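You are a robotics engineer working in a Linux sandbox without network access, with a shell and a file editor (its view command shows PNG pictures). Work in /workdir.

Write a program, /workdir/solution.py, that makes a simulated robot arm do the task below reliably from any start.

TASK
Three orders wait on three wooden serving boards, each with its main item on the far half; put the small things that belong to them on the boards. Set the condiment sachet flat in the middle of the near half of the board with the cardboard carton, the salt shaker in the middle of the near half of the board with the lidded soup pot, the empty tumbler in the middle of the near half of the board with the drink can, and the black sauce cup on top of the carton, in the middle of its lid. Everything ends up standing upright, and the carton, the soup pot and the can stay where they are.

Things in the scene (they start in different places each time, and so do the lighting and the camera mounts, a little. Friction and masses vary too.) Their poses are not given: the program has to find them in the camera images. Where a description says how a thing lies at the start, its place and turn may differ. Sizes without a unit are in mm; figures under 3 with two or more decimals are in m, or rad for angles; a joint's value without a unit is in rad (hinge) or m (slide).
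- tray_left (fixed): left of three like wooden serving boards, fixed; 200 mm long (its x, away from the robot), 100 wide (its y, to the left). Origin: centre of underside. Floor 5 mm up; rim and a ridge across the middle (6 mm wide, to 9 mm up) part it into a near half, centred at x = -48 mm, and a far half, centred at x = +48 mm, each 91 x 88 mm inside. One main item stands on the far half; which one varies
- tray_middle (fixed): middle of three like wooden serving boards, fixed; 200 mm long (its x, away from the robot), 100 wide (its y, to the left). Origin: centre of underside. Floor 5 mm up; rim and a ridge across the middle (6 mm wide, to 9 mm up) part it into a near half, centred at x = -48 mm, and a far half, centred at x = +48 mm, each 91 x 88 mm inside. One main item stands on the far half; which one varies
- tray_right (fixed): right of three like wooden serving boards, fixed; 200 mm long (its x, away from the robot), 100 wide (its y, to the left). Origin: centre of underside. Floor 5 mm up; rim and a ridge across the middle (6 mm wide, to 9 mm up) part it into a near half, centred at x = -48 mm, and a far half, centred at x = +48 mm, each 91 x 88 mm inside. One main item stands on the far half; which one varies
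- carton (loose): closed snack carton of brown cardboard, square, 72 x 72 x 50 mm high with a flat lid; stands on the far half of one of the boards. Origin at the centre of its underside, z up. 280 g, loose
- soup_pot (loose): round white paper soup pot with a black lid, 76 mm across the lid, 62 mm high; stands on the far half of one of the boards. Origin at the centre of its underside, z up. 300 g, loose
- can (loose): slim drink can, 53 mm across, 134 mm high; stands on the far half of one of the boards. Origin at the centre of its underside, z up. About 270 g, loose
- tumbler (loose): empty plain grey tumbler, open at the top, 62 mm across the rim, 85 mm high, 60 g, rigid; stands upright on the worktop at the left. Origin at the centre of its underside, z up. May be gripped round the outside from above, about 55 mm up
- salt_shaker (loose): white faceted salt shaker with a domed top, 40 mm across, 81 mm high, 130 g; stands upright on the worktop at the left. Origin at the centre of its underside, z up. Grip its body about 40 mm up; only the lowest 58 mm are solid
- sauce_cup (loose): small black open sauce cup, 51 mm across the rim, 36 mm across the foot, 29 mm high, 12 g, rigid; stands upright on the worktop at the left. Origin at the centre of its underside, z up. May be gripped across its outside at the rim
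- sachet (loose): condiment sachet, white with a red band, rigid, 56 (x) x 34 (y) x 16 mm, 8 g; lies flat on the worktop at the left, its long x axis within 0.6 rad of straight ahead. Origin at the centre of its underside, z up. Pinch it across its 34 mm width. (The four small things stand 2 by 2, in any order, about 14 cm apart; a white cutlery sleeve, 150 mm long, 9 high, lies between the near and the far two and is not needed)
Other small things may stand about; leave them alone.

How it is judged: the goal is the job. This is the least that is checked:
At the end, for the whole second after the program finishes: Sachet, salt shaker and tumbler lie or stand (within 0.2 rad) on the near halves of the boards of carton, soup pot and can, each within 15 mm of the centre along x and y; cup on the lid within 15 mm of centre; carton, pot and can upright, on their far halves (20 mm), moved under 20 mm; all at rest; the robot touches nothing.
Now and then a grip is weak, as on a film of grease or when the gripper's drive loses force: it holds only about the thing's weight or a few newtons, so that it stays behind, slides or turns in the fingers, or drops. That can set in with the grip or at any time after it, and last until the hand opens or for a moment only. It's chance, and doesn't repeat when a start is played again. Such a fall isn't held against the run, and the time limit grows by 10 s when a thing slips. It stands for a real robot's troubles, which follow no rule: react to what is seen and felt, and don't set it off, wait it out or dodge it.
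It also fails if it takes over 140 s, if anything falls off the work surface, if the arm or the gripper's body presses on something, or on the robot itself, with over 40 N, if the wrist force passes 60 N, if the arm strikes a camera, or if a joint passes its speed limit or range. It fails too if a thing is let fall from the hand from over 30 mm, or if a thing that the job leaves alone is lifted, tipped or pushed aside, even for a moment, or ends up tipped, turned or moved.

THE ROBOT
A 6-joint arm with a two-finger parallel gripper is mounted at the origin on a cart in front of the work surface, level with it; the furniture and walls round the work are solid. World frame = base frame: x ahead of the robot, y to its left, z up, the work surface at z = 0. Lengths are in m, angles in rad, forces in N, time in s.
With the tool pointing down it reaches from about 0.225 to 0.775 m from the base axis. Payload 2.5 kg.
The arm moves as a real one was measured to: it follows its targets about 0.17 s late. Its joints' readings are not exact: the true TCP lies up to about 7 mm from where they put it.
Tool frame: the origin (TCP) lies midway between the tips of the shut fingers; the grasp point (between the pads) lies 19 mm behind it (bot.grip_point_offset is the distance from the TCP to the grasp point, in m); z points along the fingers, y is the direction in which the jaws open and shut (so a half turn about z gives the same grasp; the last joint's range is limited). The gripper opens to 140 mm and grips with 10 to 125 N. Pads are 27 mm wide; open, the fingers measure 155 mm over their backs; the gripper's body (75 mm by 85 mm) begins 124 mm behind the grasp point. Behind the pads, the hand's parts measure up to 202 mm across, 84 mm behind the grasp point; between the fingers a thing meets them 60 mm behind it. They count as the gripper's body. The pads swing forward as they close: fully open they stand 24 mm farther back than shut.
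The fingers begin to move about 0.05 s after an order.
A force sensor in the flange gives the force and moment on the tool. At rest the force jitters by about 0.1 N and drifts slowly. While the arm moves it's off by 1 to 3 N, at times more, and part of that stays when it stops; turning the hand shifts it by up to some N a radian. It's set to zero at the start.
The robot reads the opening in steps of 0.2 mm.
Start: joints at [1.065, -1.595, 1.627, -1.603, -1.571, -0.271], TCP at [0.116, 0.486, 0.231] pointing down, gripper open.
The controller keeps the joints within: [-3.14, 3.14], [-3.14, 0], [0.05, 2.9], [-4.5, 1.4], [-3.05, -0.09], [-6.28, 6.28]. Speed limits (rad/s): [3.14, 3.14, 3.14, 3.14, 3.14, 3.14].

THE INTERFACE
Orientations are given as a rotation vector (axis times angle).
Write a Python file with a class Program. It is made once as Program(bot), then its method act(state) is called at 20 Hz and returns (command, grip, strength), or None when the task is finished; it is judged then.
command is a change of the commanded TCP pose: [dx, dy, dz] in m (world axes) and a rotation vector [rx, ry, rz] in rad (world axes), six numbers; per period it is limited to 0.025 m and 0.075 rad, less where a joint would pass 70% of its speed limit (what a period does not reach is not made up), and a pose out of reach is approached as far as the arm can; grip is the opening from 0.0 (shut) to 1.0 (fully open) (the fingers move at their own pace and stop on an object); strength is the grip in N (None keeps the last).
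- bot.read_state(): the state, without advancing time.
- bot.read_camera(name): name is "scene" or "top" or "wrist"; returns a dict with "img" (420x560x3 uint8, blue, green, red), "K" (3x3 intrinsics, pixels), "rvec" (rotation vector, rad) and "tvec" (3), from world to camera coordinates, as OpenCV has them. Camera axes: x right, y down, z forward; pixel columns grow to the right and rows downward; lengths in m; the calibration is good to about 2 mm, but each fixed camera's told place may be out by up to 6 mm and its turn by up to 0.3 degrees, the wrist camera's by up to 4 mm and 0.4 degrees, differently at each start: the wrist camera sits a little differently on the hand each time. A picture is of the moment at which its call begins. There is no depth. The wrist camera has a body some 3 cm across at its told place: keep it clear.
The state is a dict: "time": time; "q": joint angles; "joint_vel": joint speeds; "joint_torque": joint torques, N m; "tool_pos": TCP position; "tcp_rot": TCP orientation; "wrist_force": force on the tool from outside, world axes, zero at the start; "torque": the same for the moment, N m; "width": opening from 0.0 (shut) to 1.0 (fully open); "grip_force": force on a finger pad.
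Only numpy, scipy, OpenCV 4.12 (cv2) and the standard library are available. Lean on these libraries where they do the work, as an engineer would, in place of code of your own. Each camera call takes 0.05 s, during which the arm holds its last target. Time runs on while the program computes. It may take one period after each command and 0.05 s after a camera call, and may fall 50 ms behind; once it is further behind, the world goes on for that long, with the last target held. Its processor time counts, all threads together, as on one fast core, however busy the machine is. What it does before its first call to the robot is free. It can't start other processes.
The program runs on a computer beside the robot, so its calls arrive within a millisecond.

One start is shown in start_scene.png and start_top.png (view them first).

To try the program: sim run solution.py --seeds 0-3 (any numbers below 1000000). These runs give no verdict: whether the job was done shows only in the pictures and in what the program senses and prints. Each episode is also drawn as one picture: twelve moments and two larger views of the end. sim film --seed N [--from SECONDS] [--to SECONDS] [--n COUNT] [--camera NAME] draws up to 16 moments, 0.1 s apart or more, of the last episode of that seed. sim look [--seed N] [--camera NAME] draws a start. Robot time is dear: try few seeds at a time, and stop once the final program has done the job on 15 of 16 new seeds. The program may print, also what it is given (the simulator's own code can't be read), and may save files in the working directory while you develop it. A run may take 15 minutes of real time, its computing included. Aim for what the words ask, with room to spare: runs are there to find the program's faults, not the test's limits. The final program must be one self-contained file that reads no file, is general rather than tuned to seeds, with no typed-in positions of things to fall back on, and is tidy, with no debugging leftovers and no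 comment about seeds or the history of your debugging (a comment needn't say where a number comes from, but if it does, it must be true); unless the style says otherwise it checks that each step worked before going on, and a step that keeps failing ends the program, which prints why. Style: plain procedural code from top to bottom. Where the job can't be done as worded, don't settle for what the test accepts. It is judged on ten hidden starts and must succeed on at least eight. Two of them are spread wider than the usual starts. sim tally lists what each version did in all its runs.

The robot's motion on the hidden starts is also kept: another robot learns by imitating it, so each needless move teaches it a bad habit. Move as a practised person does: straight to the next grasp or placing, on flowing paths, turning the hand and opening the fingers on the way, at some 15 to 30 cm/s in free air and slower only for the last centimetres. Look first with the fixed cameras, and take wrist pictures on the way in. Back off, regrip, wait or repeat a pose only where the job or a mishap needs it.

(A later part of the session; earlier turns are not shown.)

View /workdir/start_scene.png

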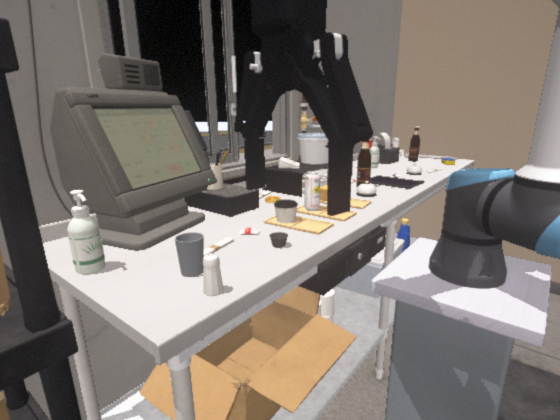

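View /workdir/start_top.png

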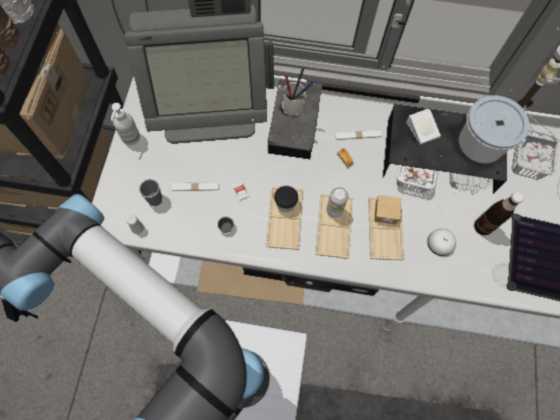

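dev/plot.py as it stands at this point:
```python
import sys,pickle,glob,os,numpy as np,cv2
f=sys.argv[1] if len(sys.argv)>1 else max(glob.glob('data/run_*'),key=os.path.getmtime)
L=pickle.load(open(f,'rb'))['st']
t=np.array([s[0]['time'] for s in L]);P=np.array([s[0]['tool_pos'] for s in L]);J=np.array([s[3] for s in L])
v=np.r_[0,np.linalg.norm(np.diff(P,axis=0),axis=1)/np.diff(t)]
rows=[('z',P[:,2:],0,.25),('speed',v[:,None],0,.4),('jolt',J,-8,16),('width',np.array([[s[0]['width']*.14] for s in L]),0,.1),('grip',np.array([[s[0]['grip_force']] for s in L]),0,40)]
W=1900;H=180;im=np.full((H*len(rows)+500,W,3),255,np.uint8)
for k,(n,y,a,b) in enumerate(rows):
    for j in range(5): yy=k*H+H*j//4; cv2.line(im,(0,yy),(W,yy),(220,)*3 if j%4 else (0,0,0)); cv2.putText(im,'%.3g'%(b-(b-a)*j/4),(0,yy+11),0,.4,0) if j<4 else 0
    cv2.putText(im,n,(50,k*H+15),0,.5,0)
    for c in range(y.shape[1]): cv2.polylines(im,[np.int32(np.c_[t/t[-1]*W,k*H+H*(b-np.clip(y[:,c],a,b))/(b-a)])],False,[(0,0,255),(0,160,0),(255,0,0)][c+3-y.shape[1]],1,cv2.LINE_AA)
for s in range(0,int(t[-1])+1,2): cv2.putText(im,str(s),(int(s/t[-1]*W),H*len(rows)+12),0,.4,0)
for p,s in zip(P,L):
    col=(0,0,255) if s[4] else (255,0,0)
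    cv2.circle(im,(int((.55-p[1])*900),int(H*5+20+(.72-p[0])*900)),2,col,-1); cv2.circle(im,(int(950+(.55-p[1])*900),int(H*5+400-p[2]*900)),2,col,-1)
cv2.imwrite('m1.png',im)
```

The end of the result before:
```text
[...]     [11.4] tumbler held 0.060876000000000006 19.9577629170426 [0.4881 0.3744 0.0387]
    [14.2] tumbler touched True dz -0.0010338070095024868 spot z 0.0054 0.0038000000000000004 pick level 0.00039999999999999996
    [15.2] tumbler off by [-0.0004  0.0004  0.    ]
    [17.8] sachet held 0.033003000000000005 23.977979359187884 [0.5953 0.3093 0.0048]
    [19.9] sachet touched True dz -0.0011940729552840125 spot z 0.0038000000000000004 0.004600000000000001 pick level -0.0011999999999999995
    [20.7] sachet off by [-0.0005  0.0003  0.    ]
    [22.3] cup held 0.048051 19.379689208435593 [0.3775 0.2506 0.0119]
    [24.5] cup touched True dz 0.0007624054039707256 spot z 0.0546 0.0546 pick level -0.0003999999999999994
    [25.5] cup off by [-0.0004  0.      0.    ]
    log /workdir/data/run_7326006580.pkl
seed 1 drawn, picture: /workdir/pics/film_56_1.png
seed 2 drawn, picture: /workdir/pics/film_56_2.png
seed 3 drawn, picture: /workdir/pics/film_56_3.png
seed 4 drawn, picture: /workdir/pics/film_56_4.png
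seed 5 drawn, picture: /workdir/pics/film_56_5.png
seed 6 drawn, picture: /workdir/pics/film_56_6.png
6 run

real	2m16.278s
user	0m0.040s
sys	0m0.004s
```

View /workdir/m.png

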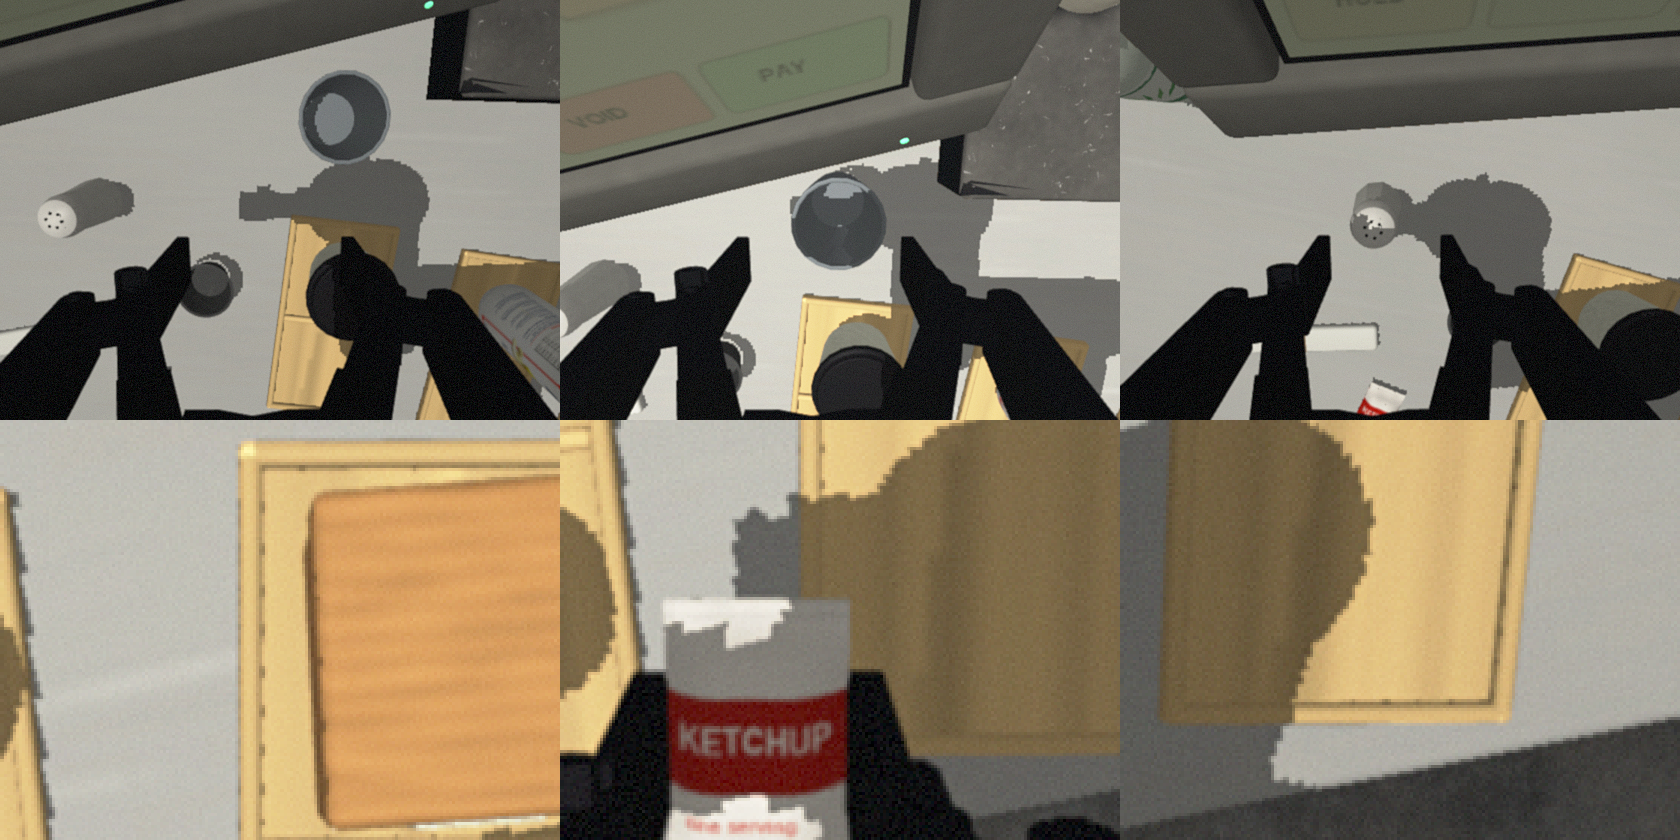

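```bash
cd /workdir; sim film --seed 5 --from 10.7 --to 12.4 --n 12 --camera wrist; python3 - <<'E'
import pickle,glob
exec(open('solution.py').read())
np.set_printoptions(precision=4,suppress=True,linewidth=200)
L=pickle.load(open('data/run_7315540296.pkl','rb'))
for s in L['st']:
    st=s[0]
    if 10.5<st['time']<11.8: print('%.2f'%st['time'],st['tool_pos'],'%.4f'%(st['width']*.14),'%.1f'%st['grip_force'],st['wrist_force'].round(1))
S=[]
for f in sorted(glob.glob('data/run_*')):
    for n,c,st in pickle.load(open(f,'rb'))['shots']:
        v=make_view(c)
        if n=='wrist' and v.eye@[.97,.24,0]>.685: S.append(v)
S=S[::max(1,len(S)//12)][:12];pickle.dump(S,open('data/till.pkl','wb'))
ims=[]
for i,v in enumerate(S):
    im=v.img.copy();cv2.putText(im,str(i),(5,400),0,1,(0,0,255),2);ims.append(im[:420]);print(i,v.eye)
ims+=[ims[0]*0]*(-len(ims)%3)
cv2.imwrite('m.png',np.vstack([np.hstack(ims[i:i+3]) for i in range(0,len(ims),3)]))
E
```

View /workdir/m.png

```text
picture: /workdir/pics/part_0_5.png
10.51 [0.4782 0.1143 0.028 ] 0.0621 0.0 [ 2.7 -0.9 -0.1]
10.56 [0.4781 0.1143 0.0269] 0.0621 0.0 [ 2.9 -1.2  0. ]
10.61 [0.4781 0.1143 0.0263] 0.0621 0.0 [ 2.7 -1.1 -0.3]
10.66 [0.4782 0.1143 0.026 ] 0.0621 0.0 [ 3.  -1.4 -0.1]
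10.71 [0.4782 0.1143 0.0258] 0.0522 0.0 [ 2.7 -1.   0.4]
10.76 [0.4782 0.1143 0.0257] 0.0397 0.0 [ 3.1 -1.3  0.7]
10.81 [0.4784 0.1143 0.0259] 0.0347 19.6 [ 1.5 -1.1  4.9]
10.86 [0.4784 0.1143 0.0259] 0.0347 19.6 [ 1.7 -0.9  4.7]
10.91 [0.4784 0.1142 0.0258] 0.0347 19.6 [ 1.2 -1.2  4.4]
10.96 [0.4783 0.1143 0.026 ] 0.0347 19.4 [ 2.6 -0.9  2.5]
11.01 [0.4782 0.1143 0.0268] 0.0345 10.2 [ 3.  -1.2  0.1]
11.06 [0.4781 0.1143 0.0285] 0.0345 7.3 [ 3.3 -1.3 -0.2]
11.11 [0.478  0.1142 0.0318] 0.0345 2.5 [ 3.  -0.4 -1. ]
11.16 [0.478  0.1139 0.0366] 0.0339 1.5 [ 3.4 -0.1 -0.7]
11.21 [0.4781 0.1129 0.0424] 0.0328 2.7 [ 3.2 -0.2 -0.4]
11.26 [0.4781 0.1109 0.0484] 0.0316 4.1 [2.5 0.8 0.2]
11.31 [0.478  0.1075 0.0538] 0.0306 4.3 [3.  1.1 0.3]
11.36 [0.4777 0.1025 0.0585] 0.0287 4.4 [3.1 1.2 1.3]
11.46 [0.4773 0.0887 0.0653] 0.0111 5.2 [2.4 1.2 9.3]
11.51 [0.477  0.0806 0.0671] 0.0051 14.9 [ 3.6 -0.9  8.7]
11.56 [0.4766 0.0713 0.0681] 0.0017 13.5 [ 3.  -2.7  2.7]
11.61 [0.476  0.0648 0.0685] 0.0003 3.0 [ 3.6 -2.   1.1]
11.66 [0.4757 0.0608 0.0687] 0.0000 0.0 [ 2.6 -1.8  0.4]
11.71 [0.4755 0.0585 0.0689] 0.0000 0.0 [ 2.7 -1.5  0.2]
11.76 [0.4754 0.0572 0.069 ] 0.0000 0.0 [ 2.3 -1.2 -0.1]
0 [0.6723 0.1772 0.3663]
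1 [0.741  0.1348 0.3418]
2 [0.6681 0.3321 0.3375]
3 [0.7061 0.2409 0.2889]
4 [0.6784 0.1912 0.3258]
5 [0.6175 0.3835 0.2855]
6 [0.7103 0.1033 0.2977]
7 [0.6484 0.265  0.3396]
8 [0.7032 0.0733 0.3539]
9 [0.7139 0.1512 0.3536]
10 [0.7152 0.2293 0.345 ]
11 [0.7012 0.1317 0.3431]
```

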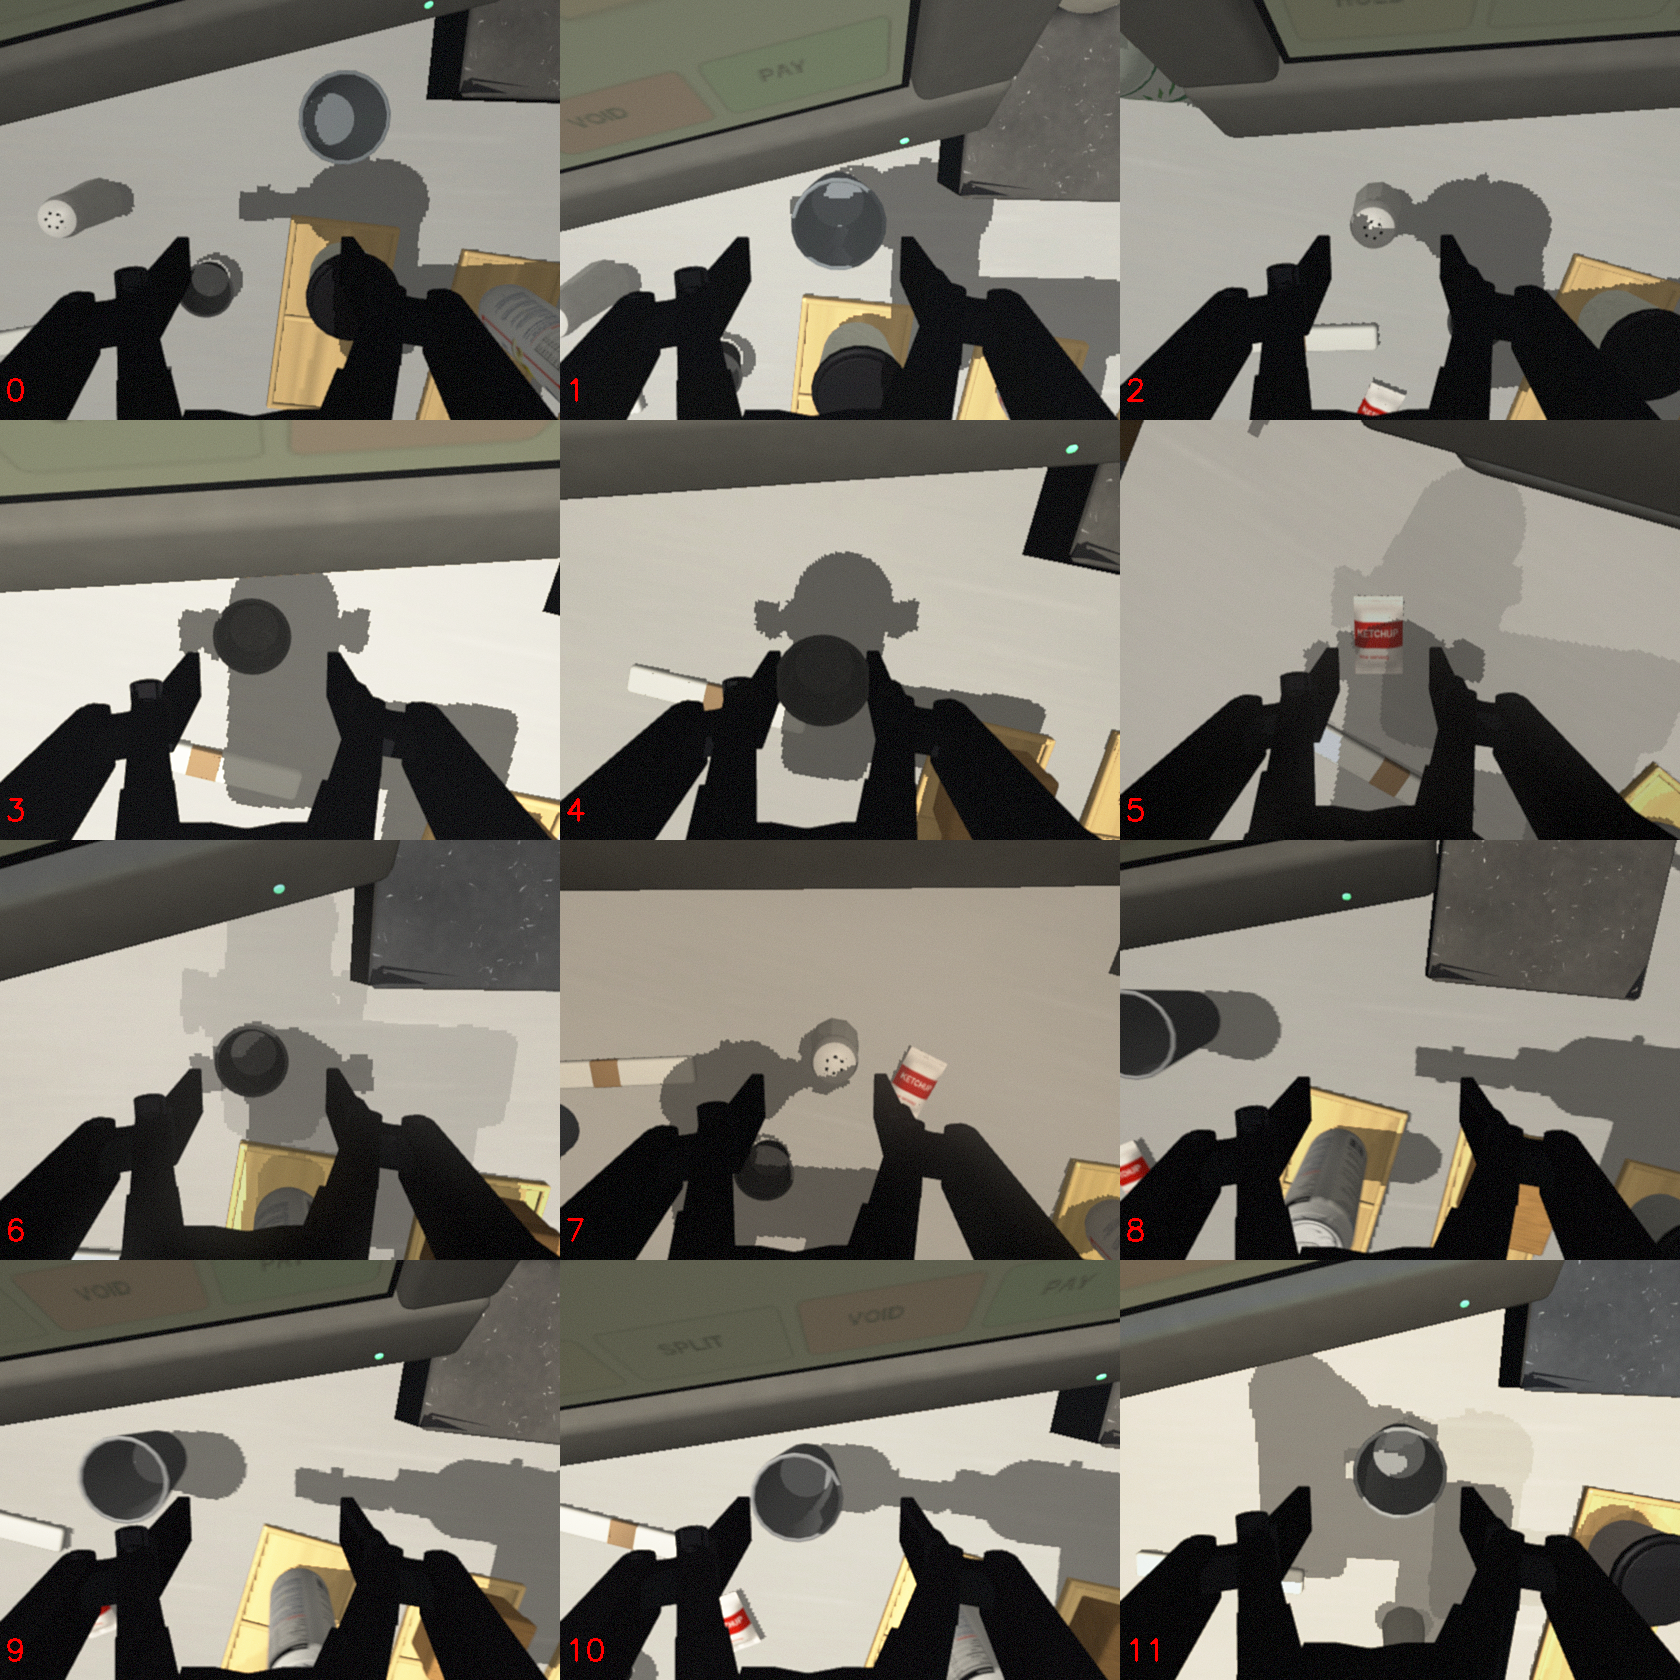

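View /workdir/pics/part_0_5.png

```bash
cd /workdir; python3 - <<'E'
import pickle,glob
exec(open('solution.py').read())
np.set_printoptions(precision=4,suppress=True,linewidth=200)
S=pickle.load(open('data/till.pkl','rb'))
edge={0:[(0,124),(440,14)],1:[(0,230),(400,137)],2:[(120,137),(559,104)],3:[(0,171),(559,138)],4:[(0,78),(550,43)],6:[(0,140),(380,41)],7:[(0,50),(559,45)],9:[(0,164),(440,96)],10:[(0,204),(550,123)],11:[(0,136),(410,36)]}
def res(p):
    n=heading(p[0]);return np.concatenate([unproject(S[i],np.array(e,float),p[2])@n-p[1] for i,e in edge.items()])
r=optimize.least_squares(res,[.2,.72,.13]);print('front edge',r.x,np.abs(r.fun).max())
for i,p in ((2,(108,136)),(1,(410,132)),(6,(385,38))): print('corner',unproject(S[i],np.array(p,float),r.x[2]))
for i,p in ((0,(428,98)),(1,(378,184)),(8,(308,138))): print('box foot',unproject(S[i],np.array(p,float),0))
def tri(obs):
    A=np.zeros((3,3));b=np.zeros(3)
    for v,p in obs:
        d=unit(unproject(v,np.array(p),0)-v.eye);M=np.eye(3)-np.outer(d,d);A+=M;b+=M@v.eye
    return np.linalg.solve(A,b)
print('box top',tri([(S[0],(460,96)),(S[1],(400,194)),(S[8],(310,138)),(S[6],(372,146))]))
print('screen corner',tri([(S[1],(349,90)),(S[9],(395,38))]))
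d=pickle.load(open('data/start_1.pkl','rb'));T,Sc=make_view(d['top']),make_view(d['scene'])
cv2.imwrite('m.png',np.hstack([cv2.resize(T.img[0:200,100:340],None,fx=4,fy=4,interpolation=2),cv2.resize(Sc.img[80:280,30:270],None,fx=4,fy=4,interpolation=2)]))
E
```

View /workdir/m.png

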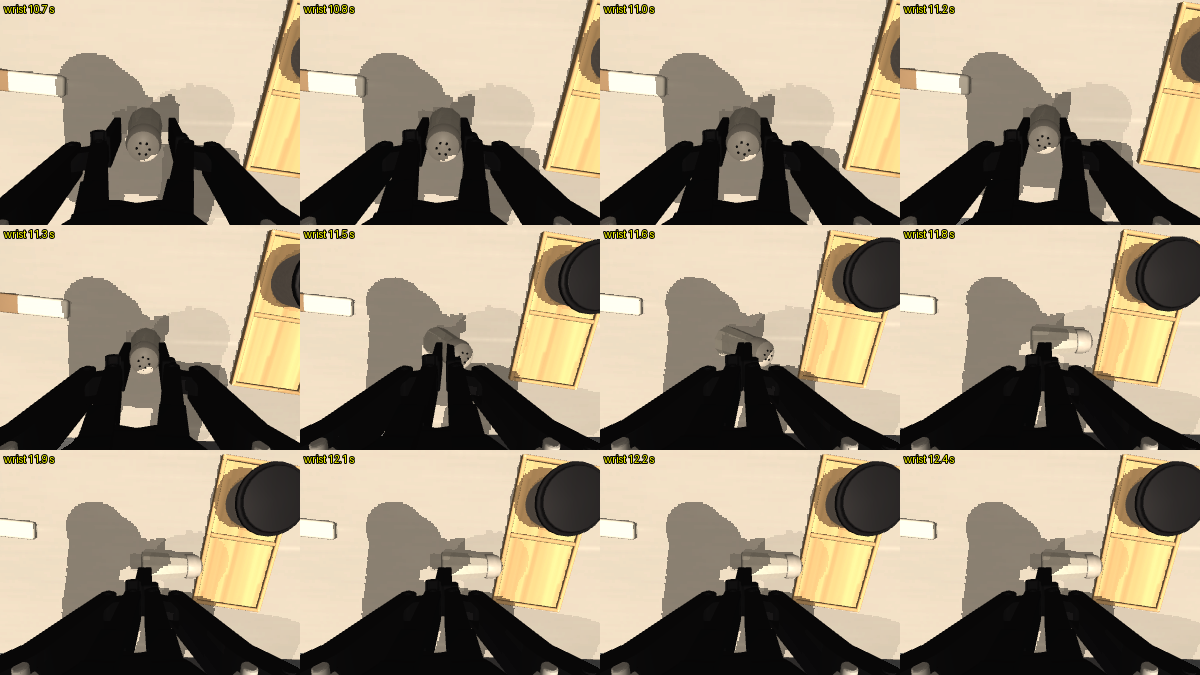

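```text
front edge [0.2661 0.7331 0.1411] 0.004839943672054203
corner [0.648  0.4099 0.1411]
corner [0.7407 0.0688 0.1411]
corner [0.7431 0.0641 0.1411]
box foot [0.7023 0.044  0.    ]
box foot [0.6961 0.0453 0.    ]
box foot [0.6968 0.0442 0.    ]
box top [0.6994 0.0488 0.0726]
screen corner [0.7566 0.1047 0.1702]
```

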